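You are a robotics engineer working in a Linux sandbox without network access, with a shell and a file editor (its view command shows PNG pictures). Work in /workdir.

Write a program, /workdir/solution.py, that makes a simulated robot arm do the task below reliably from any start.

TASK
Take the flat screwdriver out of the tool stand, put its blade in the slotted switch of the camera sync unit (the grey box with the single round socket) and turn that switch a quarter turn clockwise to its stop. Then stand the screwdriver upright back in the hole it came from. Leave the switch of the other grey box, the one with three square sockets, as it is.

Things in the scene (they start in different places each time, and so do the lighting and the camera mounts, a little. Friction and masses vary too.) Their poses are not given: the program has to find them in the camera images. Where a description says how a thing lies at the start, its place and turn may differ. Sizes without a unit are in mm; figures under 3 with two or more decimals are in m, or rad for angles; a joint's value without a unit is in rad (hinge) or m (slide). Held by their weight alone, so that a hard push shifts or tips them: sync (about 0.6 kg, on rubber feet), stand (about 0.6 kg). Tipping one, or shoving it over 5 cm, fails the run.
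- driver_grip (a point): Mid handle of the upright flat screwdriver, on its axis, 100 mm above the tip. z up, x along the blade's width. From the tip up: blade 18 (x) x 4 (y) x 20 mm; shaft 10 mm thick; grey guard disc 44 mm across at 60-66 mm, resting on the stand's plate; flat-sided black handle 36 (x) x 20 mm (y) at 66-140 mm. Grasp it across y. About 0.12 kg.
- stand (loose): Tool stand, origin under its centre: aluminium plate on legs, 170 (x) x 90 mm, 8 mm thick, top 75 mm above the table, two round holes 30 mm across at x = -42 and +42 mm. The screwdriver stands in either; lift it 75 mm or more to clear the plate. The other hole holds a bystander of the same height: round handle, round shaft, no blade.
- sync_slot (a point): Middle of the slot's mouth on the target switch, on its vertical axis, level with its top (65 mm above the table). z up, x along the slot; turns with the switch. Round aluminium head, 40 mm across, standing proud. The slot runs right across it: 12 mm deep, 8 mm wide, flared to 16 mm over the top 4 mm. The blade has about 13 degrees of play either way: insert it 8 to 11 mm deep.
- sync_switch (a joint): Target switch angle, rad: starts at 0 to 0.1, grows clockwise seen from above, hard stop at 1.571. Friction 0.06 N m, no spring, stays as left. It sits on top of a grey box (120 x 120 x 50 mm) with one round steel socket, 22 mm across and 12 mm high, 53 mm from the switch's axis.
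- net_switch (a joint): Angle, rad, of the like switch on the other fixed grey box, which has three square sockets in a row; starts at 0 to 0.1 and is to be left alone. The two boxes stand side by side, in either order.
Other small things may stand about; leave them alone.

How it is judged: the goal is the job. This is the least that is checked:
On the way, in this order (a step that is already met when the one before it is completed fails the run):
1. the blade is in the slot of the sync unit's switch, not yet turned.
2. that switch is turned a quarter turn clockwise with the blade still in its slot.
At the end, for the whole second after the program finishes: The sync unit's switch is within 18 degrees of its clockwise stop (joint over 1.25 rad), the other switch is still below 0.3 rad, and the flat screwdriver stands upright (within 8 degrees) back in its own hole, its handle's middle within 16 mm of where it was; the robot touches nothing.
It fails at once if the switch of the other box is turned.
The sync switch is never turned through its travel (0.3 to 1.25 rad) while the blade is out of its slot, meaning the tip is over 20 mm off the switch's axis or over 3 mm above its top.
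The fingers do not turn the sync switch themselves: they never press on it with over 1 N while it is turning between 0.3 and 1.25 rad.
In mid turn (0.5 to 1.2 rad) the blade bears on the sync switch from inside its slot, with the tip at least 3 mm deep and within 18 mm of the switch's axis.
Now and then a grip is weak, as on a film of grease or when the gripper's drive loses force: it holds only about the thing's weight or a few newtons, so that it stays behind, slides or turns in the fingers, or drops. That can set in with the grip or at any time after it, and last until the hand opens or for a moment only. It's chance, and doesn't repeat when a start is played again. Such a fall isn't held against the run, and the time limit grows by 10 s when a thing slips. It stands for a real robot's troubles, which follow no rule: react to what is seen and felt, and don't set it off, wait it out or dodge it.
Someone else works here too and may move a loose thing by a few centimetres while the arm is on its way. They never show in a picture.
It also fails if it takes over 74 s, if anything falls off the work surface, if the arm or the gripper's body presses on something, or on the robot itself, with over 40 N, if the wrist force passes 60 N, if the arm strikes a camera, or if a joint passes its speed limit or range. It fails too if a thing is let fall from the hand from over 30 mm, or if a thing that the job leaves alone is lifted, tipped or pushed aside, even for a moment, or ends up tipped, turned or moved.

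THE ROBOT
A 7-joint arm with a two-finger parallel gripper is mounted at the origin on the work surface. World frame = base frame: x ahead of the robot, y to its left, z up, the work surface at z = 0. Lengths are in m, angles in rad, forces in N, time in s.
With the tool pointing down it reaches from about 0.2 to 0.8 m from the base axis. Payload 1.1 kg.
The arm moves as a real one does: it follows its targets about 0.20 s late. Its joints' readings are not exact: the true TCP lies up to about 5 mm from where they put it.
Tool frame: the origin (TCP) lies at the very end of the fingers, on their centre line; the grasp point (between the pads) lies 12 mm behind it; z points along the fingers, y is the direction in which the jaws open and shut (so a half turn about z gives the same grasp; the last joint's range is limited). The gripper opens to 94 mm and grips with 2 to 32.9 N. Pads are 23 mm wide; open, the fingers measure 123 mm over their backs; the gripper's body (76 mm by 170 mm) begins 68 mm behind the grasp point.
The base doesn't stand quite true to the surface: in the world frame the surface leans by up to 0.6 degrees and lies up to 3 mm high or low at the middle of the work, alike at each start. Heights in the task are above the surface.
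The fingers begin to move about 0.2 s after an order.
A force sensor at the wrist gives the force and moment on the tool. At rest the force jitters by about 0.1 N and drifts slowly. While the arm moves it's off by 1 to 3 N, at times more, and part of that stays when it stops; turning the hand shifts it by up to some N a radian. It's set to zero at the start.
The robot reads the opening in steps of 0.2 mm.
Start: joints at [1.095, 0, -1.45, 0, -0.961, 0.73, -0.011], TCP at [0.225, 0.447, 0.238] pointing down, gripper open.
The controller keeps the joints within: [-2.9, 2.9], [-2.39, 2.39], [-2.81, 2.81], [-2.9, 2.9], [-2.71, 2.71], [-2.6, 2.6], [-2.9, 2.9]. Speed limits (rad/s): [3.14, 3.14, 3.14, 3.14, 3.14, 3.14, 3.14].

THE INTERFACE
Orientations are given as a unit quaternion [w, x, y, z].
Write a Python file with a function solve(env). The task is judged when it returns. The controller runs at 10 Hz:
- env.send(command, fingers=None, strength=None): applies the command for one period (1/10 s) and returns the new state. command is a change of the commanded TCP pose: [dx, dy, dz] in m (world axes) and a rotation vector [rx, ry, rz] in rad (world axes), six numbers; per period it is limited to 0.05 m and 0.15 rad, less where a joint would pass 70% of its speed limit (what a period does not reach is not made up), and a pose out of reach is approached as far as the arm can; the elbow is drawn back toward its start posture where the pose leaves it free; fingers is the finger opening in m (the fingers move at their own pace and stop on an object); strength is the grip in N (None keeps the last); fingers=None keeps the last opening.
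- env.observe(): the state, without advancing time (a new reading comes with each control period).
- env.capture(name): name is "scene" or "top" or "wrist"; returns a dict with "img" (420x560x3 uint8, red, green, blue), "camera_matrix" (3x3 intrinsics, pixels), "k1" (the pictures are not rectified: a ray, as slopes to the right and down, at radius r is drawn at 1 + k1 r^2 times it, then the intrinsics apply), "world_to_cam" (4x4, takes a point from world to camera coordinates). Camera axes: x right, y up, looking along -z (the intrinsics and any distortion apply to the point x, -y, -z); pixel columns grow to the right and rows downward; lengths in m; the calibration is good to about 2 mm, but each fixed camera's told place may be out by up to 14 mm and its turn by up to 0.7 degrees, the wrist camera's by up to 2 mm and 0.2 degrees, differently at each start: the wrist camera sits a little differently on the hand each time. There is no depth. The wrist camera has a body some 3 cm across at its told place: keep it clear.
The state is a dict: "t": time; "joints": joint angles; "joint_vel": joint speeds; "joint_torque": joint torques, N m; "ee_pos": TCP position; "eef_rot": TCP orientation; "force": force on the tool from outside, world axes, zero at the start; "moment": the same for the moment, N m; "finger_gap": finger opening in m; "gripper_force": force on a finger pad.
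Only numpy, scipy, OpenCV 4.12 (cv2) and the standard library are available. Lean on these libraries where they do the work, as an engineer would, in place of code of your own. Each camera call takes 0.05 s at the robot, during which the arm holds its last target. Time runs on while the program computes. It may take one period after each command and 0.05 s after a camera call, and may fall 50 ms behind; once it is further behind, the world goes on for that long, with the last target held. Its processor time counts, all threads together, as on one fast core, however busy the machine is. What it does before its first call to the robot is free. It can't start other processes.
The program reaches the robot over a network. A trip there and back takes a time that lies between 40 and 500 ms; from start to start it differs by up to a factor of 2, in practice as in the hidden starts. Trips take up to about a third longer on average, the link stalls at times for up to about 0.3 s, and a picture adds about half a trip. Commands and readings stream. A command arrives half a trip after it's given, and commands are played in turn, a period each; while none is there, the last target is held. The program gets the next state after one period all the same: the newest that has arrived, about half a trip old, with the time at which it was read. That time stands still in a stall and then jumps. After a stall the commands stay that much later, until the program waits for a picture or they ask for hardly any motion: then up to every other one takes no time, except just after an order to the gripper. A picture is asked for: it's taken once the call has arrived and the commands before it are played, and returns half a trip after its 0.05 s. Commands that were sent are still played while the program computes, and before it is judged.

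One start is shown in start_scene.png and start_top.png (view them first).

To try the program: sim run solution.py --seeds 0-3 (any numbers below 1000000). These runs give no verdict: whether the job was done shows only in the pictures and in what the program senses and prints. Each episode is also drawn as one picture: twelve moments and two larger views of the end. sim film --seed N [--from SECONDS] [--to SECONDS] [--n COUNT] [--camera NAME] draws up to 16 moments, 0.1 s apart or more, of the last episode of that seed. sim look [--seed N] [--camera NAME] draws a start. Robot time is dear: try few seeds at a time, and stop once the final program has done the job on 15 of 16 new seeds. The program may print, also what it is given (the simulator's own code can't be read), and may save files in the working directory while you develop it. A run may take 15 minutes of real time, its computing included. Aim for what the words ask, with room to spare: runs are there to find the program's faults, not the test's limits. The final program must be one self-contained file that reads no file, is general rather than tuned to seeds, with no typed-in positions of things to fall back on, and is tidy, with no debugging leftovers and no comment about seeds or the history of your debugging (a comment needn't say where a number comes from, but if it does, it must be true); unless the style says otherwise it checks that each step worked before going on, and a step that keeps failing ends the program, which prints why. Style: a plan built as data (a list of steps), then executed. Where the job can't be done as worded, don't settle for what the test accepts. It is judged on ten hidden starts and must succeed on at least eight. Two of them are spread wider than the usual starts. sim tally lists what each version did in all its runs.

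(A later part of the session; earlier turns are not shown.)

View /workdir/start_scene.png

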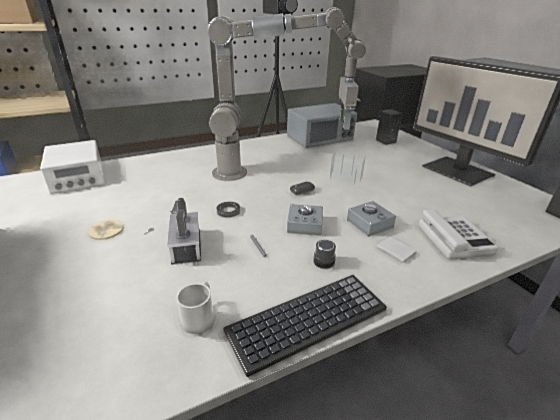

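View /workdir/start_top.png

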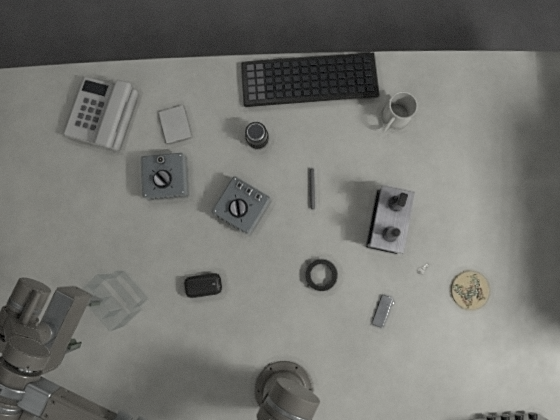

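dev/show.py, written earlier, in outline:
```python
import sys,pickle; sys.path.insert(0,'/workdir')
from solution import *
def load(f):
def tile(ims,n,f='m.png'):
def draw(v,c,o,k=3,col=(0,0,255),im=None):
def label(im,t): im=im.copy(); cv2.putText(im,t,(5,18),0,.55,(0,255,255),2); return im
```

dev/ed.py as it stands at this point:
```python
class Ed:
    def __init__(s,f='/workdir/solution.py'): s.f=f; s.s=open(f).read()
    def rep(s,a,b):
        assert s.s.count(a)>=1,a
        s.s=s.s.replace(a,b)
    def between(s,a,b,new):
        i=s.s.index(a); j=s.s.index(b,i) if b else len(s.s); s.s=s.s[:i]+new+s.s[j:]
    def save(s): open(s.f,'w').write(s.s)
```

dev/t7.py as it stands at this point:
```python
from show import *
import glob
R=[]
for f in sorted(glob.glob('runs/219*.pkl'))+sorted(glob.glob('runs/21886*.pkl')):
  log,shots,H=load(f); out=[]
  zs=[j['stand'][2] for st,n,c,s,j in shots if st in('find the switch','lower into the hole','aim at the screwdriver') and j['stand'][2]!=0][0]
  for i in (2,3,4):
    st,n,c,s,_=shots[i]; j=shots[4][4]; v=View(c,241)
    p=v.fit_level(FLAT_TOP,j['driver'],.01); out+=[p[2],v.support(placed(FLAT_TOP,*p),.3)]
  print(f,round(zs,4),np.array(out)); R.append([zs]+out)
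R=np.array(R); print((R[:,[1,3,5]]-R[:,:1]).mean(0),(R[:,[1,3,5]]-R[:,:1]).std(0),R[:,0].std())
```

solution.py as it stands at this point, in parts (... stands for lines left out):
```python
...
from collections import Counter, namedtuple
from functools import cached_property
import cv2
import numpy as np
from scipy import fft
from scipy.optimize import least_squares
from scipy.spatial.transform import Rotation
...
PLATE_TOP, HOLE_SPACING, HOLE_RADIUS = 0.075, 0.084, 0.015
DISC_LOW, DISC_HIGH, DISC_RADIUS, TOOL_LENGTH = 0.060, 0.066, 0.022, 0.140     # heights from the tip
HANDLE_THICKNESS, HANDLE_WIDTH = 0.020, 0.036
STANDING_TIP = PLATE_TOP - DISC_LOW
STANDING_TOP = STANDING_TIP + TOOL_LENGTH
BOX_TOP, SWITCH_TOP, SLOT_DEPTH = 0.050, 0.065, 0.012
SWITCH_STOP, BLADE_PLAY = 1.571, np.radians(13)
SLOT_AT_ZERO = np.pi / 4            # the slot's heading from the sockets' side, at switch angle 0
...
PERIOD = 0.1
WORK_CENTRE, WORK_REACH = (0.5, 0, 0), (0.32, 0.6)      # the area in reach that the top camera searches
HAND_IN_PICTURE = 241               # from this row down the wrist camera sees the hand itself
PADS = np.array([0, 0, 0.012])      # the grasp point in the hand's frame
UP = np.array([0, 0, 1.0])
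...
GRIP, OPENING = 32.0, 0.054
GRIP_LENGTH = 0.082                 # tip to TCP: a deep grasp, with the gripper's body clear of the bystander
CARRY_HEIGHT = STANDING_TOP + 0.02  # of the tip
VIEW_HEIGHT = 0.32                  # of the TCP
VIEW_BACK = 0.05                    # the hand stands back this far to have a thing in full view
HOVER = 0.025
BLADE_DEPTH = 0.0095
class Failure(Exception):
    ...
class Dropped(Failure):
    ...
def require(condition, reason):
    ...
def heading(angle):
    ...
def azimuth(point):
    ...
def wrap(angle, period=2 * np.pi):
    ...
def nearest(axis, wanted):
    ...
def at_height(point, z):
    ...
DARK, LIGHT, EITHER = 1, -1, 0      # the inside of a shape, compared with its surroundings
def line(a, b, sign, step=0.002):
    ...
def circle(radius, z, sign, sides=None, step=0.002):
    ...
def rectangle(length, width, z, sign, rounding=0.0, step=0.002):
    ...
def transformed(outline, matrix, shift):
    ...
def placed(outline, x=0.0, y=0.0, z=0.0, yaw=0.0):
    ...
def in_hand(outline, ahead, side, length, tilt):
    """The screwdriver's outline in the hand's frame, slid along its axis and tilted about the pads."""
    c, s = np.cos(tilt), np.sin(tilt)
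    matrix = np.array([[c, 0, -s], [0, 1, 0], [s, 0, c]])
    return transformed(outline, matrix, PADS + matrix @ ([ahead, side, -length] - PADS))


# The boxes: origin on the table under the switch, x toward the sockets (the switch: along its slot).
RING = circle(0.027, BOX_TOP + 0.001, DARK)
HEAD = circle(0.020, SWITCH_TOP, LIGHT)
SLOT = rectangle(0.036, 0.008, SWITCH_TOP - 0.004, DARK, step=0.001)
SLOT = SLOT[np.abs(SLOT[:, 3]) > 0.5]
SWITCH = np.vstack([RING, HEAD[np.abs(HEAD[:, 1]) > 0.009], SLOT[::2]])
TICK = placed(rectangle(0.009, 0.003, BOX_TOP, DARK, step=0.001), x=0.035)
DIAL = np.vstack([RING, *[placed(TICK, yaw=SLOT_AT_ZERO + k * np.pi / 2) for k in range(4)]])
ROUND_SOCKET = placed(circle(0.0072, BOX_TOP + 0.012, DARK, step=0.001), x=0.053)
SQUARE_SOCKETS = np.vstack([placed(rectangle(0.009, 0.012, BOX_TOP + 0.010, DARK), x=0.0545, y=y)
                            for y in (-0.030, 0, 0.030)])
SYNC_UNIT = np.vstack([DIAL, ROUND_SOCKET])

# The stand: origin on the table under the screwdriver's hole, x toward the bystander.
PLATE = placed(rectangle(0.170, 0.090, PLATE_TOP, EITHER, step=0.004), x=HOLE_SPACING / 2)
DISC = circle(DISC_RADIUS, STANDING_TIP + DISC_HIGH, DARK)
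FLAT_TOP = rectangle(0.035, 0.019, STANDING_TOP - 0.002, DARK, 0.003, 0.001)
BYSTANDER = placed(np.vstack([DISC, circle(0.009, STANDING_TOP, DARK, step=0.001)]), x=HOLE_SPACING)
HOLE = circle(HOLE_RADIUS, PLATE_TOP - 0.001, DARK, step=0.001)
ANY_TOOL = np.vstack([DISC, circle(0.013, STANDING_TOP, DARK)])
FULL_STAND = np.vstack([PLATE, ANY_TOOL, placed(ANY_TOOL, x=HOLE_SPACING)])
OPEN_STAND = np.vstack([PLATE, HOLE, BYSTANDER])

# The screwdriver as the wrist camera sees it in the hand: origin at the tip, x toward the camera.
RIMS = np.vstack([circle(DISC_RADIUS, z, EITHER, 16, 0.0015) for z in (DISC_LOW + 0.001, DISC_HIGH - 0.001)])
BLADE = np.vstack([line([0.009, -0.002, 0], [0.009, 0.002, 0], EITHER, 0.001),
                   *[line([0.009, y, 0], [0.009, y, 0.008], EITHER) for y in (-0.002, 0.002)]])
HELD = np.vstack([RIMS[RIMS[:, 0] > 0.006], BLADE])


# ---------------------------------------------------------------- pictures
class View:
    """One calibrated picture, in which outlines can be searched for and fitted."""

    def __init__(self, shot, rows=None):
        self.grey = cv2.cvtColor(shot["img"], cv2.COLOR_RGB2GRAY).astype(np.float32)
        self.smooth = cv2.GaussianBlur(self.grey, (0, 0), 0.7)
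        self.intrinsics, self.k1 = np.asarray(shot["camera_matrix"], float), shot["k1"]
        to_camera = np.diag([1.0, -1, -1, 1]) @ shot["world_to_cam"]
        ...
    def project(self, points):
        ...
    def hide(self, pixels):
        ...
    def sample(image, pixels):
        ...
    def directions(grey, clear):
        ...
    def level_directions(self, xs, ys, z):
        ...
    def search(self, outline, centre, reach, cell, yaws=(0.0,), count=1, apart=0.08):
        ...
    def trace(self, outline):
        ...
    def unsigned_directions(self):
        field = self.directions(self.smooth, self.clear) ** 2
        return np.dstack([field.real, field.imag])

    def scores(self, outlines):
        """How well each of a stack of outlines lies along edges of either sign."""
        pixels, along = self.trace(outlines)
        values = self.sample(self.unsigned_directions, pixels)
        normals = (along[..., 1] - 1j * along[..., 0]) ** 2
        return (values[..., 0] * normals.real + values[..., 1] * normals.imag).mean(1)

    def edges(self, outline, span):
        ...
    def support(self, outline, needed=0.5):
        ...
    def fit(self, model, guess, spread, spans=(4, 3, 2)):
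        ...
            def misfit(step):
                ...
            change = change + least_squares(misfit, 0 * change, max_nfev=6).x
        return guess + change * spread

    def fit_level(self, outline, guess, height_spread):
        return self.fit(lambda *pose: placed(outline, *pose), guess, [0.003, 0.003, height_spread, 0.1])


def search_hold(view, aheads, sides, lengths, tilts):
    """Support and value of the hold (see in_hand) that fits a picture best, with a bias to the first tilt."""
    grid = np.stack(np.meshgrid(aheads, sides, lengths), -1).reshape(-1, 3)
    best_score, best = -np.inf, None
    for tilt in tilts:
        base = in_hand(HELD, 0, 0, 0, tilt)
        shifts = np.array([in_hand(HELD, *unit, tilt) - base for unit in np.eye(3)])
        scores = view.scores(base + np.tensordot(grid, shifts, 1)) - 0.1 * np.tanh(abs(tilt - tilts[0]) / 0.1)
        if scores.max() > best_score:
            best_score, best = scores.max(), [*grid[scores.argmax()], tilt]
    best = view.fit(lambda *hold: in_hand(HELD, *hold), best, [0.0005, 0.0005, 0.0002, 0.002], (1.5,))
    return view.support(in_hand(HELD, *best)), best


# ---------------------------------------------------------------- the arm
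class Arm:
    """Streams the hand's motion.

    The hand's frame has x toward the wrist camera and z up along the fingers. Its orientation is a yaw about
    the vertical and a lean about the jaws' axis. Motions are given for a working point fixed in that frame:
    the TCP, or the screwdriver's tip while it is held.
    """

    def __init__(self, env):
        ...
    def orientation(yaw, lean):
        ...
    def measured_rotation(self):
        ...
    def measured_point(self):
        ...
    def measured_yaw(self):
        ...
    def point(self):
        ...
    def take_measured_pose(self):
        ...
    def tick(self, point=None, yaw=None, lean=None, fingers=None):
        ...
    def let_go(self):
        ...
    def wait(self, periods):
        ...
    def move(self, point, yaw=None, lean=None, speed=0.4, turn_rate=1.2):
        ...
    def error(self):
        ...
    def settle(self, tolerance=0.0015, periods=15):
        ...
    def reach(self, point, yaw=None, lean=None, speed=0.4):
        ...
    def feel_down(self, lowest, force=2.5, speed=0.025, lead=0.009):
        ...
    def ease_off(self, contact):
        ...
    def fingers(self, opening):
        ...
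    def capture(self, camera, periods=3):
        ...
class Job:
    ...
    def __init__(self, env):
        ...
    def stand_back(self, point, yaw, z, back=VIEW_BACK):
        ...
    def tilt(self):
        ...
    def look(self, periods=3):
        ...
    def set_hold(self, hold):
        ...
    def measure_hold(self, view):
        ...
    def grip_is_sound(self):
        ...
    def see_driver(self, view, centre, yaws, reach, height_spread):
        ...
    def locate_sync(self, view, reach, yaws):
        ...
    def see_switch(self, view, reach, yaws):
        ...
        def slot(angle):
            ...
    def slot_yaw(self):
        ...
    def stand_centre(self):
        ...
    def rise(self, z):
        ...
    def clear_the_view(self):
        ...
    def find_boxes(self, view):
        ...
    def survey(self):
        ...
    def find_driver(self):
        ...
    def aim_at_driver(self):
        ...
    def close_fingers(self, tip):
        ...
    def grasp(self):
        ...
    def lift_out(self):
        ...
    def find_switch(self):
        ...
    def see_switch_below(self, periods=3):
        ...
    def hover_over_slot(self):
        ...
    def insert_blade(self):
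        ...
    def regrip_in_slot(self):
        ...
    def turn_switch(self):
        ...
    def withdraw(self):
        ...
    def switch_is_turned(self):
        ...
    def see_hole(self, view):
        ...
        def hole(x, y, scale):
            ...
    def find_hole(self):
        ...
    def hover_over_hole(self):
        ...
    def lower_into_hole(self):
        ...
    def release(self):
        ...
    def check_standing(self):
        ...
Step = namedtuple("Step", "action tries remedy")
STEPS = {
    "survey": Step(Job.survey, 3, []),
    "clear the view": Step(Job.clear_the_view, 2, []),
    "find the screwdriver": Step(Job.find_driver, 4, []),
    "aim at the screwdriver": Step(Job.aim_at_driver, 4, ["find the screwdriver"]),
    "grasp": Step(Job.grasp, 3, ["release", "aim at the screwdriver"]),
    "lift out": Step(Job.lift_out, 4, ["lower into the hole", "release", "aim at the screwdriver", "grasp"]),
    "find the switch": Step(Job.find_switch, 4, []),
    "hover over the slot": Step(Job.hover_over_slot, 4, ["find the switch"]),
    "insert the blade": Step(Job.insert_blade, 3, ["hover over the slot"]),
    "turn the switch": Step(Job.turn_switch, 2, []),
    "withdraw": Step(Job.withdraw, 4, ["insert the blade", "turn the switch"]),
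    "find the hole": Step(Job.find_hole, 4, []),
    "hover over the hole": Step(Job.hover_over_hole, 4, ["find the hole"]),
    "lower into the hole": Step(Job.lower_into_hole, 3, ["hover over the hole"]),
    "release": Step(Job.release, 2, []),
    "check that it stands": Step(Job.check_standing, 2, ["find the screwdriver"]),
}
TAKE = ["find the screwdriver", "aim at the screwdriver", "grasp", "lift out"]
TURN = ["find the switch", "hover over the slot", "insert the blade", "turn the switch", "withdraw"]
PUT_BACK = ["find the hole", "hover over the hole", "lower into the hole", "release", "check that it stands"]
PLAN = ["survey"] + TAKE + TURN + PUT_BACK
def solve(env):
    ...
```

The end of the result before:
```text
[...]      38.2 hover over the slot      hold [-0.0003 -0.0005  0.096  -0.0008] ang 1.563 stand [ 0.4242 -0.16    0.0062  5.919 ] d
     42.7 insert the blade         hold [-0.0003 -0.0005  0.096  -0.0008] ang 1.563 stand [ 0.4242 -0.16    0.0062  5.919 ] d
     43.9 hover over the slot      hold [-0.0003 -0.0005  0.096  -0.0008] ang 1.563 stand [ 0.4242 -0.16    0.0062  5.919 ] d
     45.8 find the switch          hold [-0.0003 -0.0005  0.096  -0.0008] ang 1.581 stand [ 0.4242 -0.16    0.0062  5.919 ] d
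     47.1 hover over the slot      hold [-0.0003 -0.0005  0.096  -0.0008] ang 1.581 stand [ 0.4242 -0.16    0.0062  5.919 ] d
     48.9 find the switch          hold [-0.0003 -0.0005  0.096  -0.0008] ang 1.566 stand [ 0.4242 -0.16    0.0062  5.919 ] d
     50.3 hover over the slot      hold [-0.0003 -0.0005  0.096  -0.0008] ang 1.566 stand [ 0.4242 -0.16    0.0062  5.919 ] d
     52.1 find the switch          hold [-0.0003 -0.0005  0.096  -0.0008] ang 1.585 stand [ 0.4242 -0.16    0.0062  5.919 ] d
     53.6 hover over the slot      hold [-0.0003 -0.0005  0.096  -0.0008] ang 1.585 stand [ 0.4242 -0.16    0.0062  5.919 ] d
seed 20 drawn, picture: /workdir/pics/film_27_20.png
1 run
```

```bash
cd /workdir/dev; python3 - <<'E'
from show import *
ims=[]
for f,idx in (('219611749',(6,7,8,9)),('219693536',(6,7,8,9)),('219798302',(6,7,8,9,10,11,12,13))):
  log,shots,H=load(f)
  for i in idx:
    st,n,c,s,j=shots[i]; v=View(dict(c,world_to_cam=H),251); h=shots[i+1][4]['hold'] if st!='insert the blade' else j['hold']
    ims.append(label(draw(v,c,in_hand(HELD,*h),3)[330:830,660:1180],f"{s['t']:.1f} {st} {v.support(in_hand(HELD,*h)):.2f}"))
tile(ims,4)
E
```

View /workdir/dev/m.png

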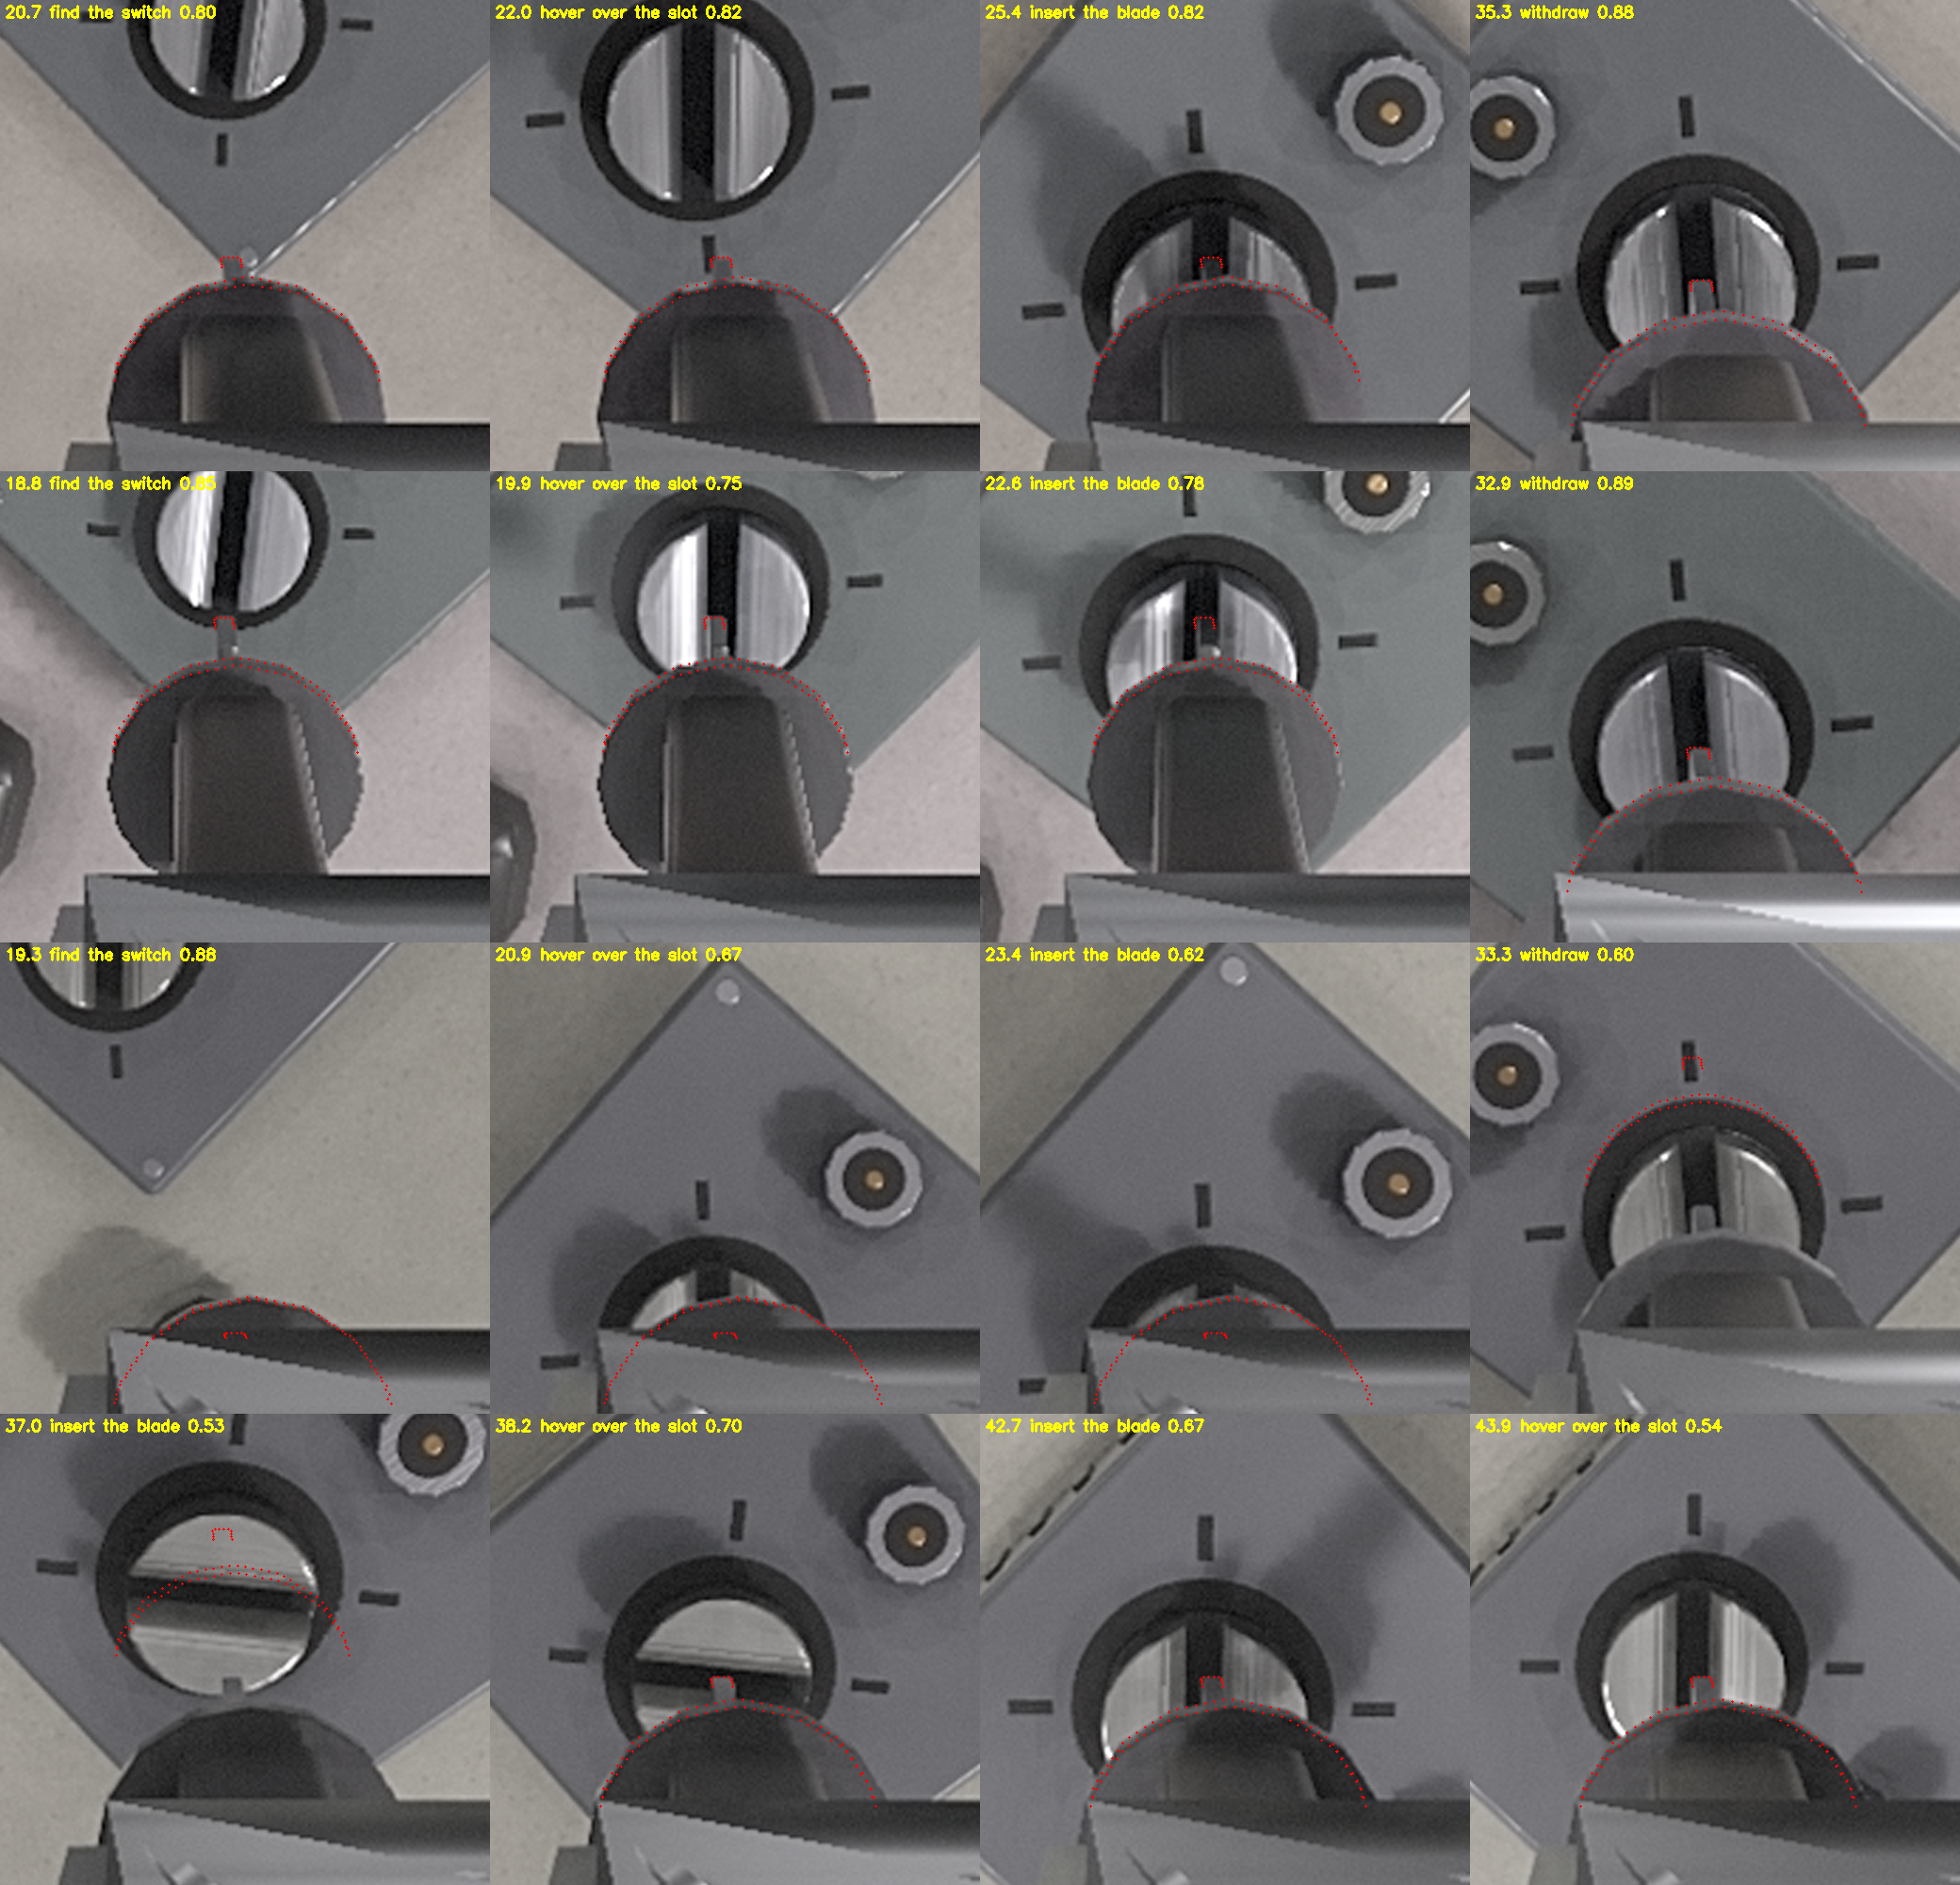

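```bash
cd /workdir/dev; python3 - <<'E'
from ed import *
e=Ed()
e.rep('''HELD = np.vstack([RIMS[RIMS[:, 0] > 0.006], BLADE])
''','''HELD = np.vstack([RIMS[RIMS[:, 0] > 0.006], BLADE])
# A screwdriver that has slid shows more of itself: the disc's flanks and the handle.
SLID = np.vstack([HELD, RIMS[(RIMS[:, 0] < 0.006) & (np.abs(RIMS[:, 1]) > 0.016) & (RIMS[:, 2] > 0.063)],
                  line([0.018, -0.007, DISC_HIGH], [0.018, 0.007, DISC_HIGH], EITHER, 0.001),
                  *[line([0.015, y, DISC_HIGH + 0.002], [0.015, y, 0.12], EITHER) for y in (-0.01, 0.01)]])
''')
e.rep('''        return np.dstack([field.real, field.imag])

    def scores(self, outlines):
        """How well each of a stack of outlines lies along edges of either sign."""''','''        return np.dstack([field.real, field.imag, self.clear])

    def scores(self, outlines):
        """How well the visible part of each of a stack of outlines lies along edges of either sign."""''')
e.rep('''        return (values[..., 0] * normals.real + values[..., 1] * normals.imag).mean(1)''','''        visible = np.maximum(values[..., 2].mean(1), 0.3)
        return (values[..., 0] * normals.real + values[..., 1] * normals.imag).mean(1) / visible''')
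e.between('def search_hold(','\n\n# ---------------------------------------------------------------- the arm','''def search_hold(view, outline, aheads, sides, lengths, tilts):
    """Support and value of the hold (see in_hand) that fits a picture best, with a bias against tilt."""
    grid = np.stack(np.meshgrid(aheads, sides, lengths), -1).reshape(-1, 3)
    best_score, best = -np.inf, None
    for tilt in tilts:
        base = in_hand(outline, 0, 0, 0, tilt)
        shifts = np.array([in_hand(outline, *unit, tilt) - base for unit in np.eye(3)])
        scores = view.scores(base + np.tensordot(grid, shifts, 1)) - 0.4 * abs(tilt)
        if scores.max() > best_score:
            best_score, best = scores.max(), [*grid[scores.argmax()], tilt]
    best = view.fit(lambda *hold: in_hand(HELD, *hold), best, [0.0005, 0.0005, 0.0002, 0.002], (1.5,))
    return view.support(in_hand(HELD, *best), 0.3), best
''')
e.save()
E
cat > t8.py <<'E'
from show import *
import glob,time
bad=n=0
for f in sorted(glob.glob('runs/219*.pkl')):
  log,shots,H=load(f)
  if any(k in f for k in('219030824','219144548')): continue
  for i,(st,nm,c,s,j) in enumerate(shots[:-1]):
    if s['gripper_force']<1 or st=='lift out': continue
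    h=shots[i+1][4]['hold'] if st!='insert the blade' else j['hold']
    v=View(dict(c,world_to_cam=H),251); t=time.process_time()
    sup,w=search_hold(v,SLID,[h[0]],h[1]+np.array([-.0006,0,.0006]),np.arange(.066,.14,.0015),np.arange(-.4,.41,.02))
    t=time.process_time()-t
    near=search_hold(v,HELD,h[0]+.0003*np.arange(-2,3),h[1]+.0003*np.arange(-2,3),[h[2]],[h[3]])[0]
    off=[round(search_hold(v,HELD,h[0]+.0003*np.arange(-2,3),h[1]+.0003*np.arange(-2,3),[h[2]-d],[h[3]])[0],2) for d in (.006,.012,.025)]
    d=w-h; n+=1; b=abs(d[2])>.004 or abs(d[3])>.035; bad+=b
    if b or near<.65 or max(off[1:])>.5 or '2197983' in f: print(f[5:-4],st[:10],h,w,round(sup,2),round(near,2),np.array(off),round(t,2))
print(bad,n)
E
python3 t8.py
```

```text
219013360 insert the [-0.0006  0.0006  0.0784 -0.0026] [-0.0005  0.0002  0.0749  0.0034] 0.56 0.81 [0.58 0.54 0.22] 0.56
219013360 withdraw [-0.0006  0.0006  0.0784 -0.0026] [-0.0008  0.0002  0.0764 -0.0382] 0.62 0.84 [0.53 0.52 0.18] 0.54
219013360 find the h [-0.0006  0.0006  0.0784 -0.0026] [-0.0006 -0.      0.0765 -0.0392] 0.61 0.66 [0.52 0.52 0.18] 0.55
219013360 hover over [-0.0006  0.0006  0.0784 -0.0026] [-0.0009  0.0006  0.075   0.0034] 0.64 0.84 [0.52 0.56 0.18] 0.51
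219017681 find the s [-0.0003  0.0003  0.0777 -0.0054] [-0.0006  0.0001  0.0795 -0.0177] 0.76 0.74 [0.67 0.56 0.36] 0.49
219017681 hover over [-0.0003  0.0003  0.0777 -0.0054] [-0.0003  0.0002  0.0735  0.0028] 0.68 0.76 [0.67 0.6  0.33] 0.49
219017681 insert the [-0.0003  0.0003  0.0777 -0.0054] [-0.0003  0.0003  0.0735  0.0016] 0.65 0.73 [0.61 0.65 0.36] 0.48
219017681 withdraw [-0.0003  0.0003  0.0777 -0.0054] [-0.0006  0.0002  0.0735  0.0033] 0.64 0.9 [0.64 0.56 0.36] 0.47
219017681 find the h [-0.0003  0.0003  0.0777 -0.0054] [-0.0001  0.0006  0.075  -0.0016] 0.75 0.86 [0.65 0.65 0.18] 0.45
219017681 hover over [-0.0003  0.0003  0.0777 -0.0054] [-0.0003  0.0004  0.0735  0.0037] 0.71 0.81 [0.67 0.69 0.25] 0.31
219019582 hover over [-0.0009 -0.0011  0.0788 -0.001 ] [-0.0008 -0.0011  0.078  -0.0005] 0.81 0.84 [0.7  0.6  0.14] 0.47
219019582 withdraw [-0.0009 -0.0011  0.0788 -0.001 ] [-0.0007 -0.0006  0.0766  0.0023] 0.84 0.93 [0.6  0.56 0.29] 0.33
219019582 find the h [-0.0009 -0.0011  0.0788 -0.001 ] [-0.0007 -0.001   0.0765  0.0018] 0.74 0.7 [0.48 0.54 0.29] 0.43
219081789 hover over [-0.0009  0.0012  0.0794 -0.0031] [-0.0006  0.0014  0.0766  0.0007] 0.66 0.79 [0.47 0.58 0.25] 0.47
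219081789 insert the [-0.0009  0.0012  0.0794 -0.0031] [-0.0007  0.0012  0.0781 -0.0021] 0.84 0.77 [0.55 0.6  0.29] 0.47
219081789 withdraw [-0.0009  0.0012  0.0794 -0.0031] [-0.0007  0.0013  0.0736  0.0795] 0.91 0.93 [0.55 0.46 0.18] 0.46
219081789 find the h [-0.0009  0.0012  0.0794 -0.0031] [-0.0006  0.0013  0.0765  0.    ] 0.79 0.81 [0.58 0.52 0.14] 0.49
219081789 hover over [-0.0009  0.0012  0.0794 -0.0031] [-0.0009  0.0013  0.075   0.0036] 0.67 0.86 [0.62 0.56 0.18] 0.4
219089101 hover over [-0.0007 -0.0009  0.0791 -0.0048] [-0.0006 -0.0009  0.0795 -0.0198] 0.81 0.8 [0.65 0.58 0.22] 0.35
219089101 withdraw [-0.0007 -0.0009  0.0791 -0.0048] [-0.0003 -0.0005  0.0766 -0.0016] 0.93 0.9 [0.55 0.52 0.25] 0.35
219089101 find the h [-0.0007 -0.0009  0.0791 -0.0048] [-0.001  -0.0011  0.081  -0.0188] 0.76 0.83 [0.61 0.68 0.47] 0.31
219089101 hover over [-0.0007 -0.0009  0.0791 -0.0048] [-0.0009 -0.0012  0.078  -0.0203] 0.7 0.76 [0.74 0.58 0.4 ] 0.31
219093591 find the s [-0.0009  0.      0.079  -0.0064] [-0.0009  0.0001  0.075   0.0015] 0.71 0.74 [0.73 0.6  0.54] 0.32
219093591 insert the [-0.0009  0.      0.079  -0.0064] [-0.0009  0.0003  0.075   0.0024] 0.68 0.76 [0.65 0.54 0.33] 0.32
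219093591 hover over [-0.0009  0.      0.079  -0.0064] [-0.001  -0.0002  0.0764 -0.02  ] 0.71 0.8 [0.73 0.52 0.25] 0.32
219100554 find the s [-0.0006 -0.0014  0.0776 -0.0018] [-0.0004 -0.0016  0.0766 -0.0021] 0.83 0.83 [0.7  0.57 0.14] 0.31
219100554 insert the [-0.0006 -0.0014  0.0776 -0.0018] [-0.0004 -0.0015  0.078  -0.0219] 0.8 0.83 [0.7  0.67 0.18] 0.31
219100554 withdraw [-0.0006 -0.0014  0.0776 -0.0018] [-0.0004 -0.0013  0.0765  0.0002] 0.97 0.97 [0.63 0.54 0.25] 0.37
219100554 find the h [-0.0006 -0.0014  0.0776 -0.0018] [-0.0003 -0.0014  0.0766 -0.0029] 0.83 0.81 [0.62 0.65 0.22] 0.33
219100554 hover over [-0.0006 -0.0014  0.0776 -0.0018] [-0.0003 -0.0014  0.0766 -0.0012] 0.79 0.79 [0.66 0.55 0.18] 0.32
219157165 find the s [-0.0008  0.0018  0.0772 -0.0058] [-0.0006  0.0018  0.075  -0.0022] 0.73 0.74 [0.44 0.57 0.14] 0.48
219157165 insert the [-0.0008  0.0018  0.0772 -0.0058] [-0.0008  0.0018  0.075  -0.0169] 0.62 0.75 [0.66 0.57 0.14] 0.5
219478261 find the s [ 0.0019 -0.0002  0.083   0.002 ] [ 0.0016 -0.0001  0.084  -0.0001] 0.78 0.8 [0.61 0.51 0.69] 0.35
219478261 hover over [ 0.0019 -0.0002  0.083   0.002 ] [0.0019 0.0006 0.1395 0.1802] 0.43 0.77 [0.53 0.39 0.58] 0.41
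219478261 insert the [ 0.0019 -0.0002  0.083   0.002 ] [0.0019 0.0001 0.1275 0.1396] 0.52 0.79 [0.55 0.44 0.59] 0.46
219611749 find the h [-0.0003  0.0002  0.0829  0.0008] [-0.0003 -0.0005  0.0855 -0.0188] 0.73 0.74 [0.82 0.41 0.57] 0.31
219611749 hover over [-0.0003  0.0002  0.0829  0.0008] [ 0.0002 -0.0001  0.0825 -0.0021] 0.79 0.79 [0.81 0.45 0.56] 0.31
219693536 find the h [0.0005 0.0008 0.0828 0.0003] [ 0.0003  0.0007  0.0855 -0.0186] 0.68 0.79 [0.57 0.52 0.5 ] 0.48
219798302 find the s [-0.0003 -0.0011  0.0915 -0.2407] [ 0.0001 -0.0014  0.096  -0.2603] 1.0 0.88 [0.91 0.98 0.43] 0.43
219798302 hover over [-0.0003 -0.0011  0.0915 -0.2407] [-0.0001 -0.0004  0.084  -0.222 ] 0.72 0.73 [0.81 0.64 0.47] 0.35
219798302 insert the [-0.0003 -0.0011  0.0915 -0.2407] [-0.0003 -0.0002  0.078  -0.1805] 0.61 0.72 [0.73 0.66 0.47] 0.33
219798302 withdraw [-0.0004  0.0004  0.138   0.1592] [-0.     -0.0002  0.0856  0.0988] 0.83 0.7 [0.67 0.43 0.47] 0.45
219798302 insert the [-0.0004  0.0004  0.138   0.1592] [-0.0003 -0.0005  0.096  -0.0008] 0.7 0.47 [0.5  0.39 0.3 ] 0.48
219798302 hover over [-0.0003 -0.0005  0.096  -0.0008] [-0.0003 -0.0005  0.096  -0.    ] 0.67 0.7 [0.5  0.33 0.37] 0.34
219798302 insert the [-0.0003 -0.0005  0.096  -0.0008] [-0.0004 -0.0006  0.0899  0.0591] 0.76 0.67 [0.53 0.48 0.42] 0.35
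219798302 hover over [-0.0003 -0.0005  0.096  -0.0008] [-0.0002 -0.001   0.0959 -0.0004] 0.59 0.57 [0.43 0.38 0.48] 0.4
219798302 find the s [-0.0003 -0.0005  0.096  -0.0008] [-0.0006 -0.0007  0.0899  0.0593] 0.62 0.63 [0.59 0.44 0.4 ] 0.47
219798302 hover over [-0.0003 -0.0005  0.096  -0.0008] [-0.0003 -0.0009  0.0959  0.0001] 0.59 0.6 [0.51 0.38 0.35] 0.46
219798302 find the s [-0.0003 -0.0005  0.096  -0.0008] [-0.0003 -0.001   0.0959 -0.0001] 0.65 0.67 [0.6  0.45 0.36] 0.49
219798302 hover over [-0.0003 -0.0005  0.096  -0.0008] [-0.0002 -0.0009  0.0959 -0.0002] 0.58 0.59 [0.44 0.44 0.43] 0.49
219798302 find the s [-0.0003 -0.0005  0.096  -0.0008] [-0.0006 -0.0007  0.0899  0.0593] 0.61 0.63 [0.63 0.48 0.32] 0.47
19 97
```

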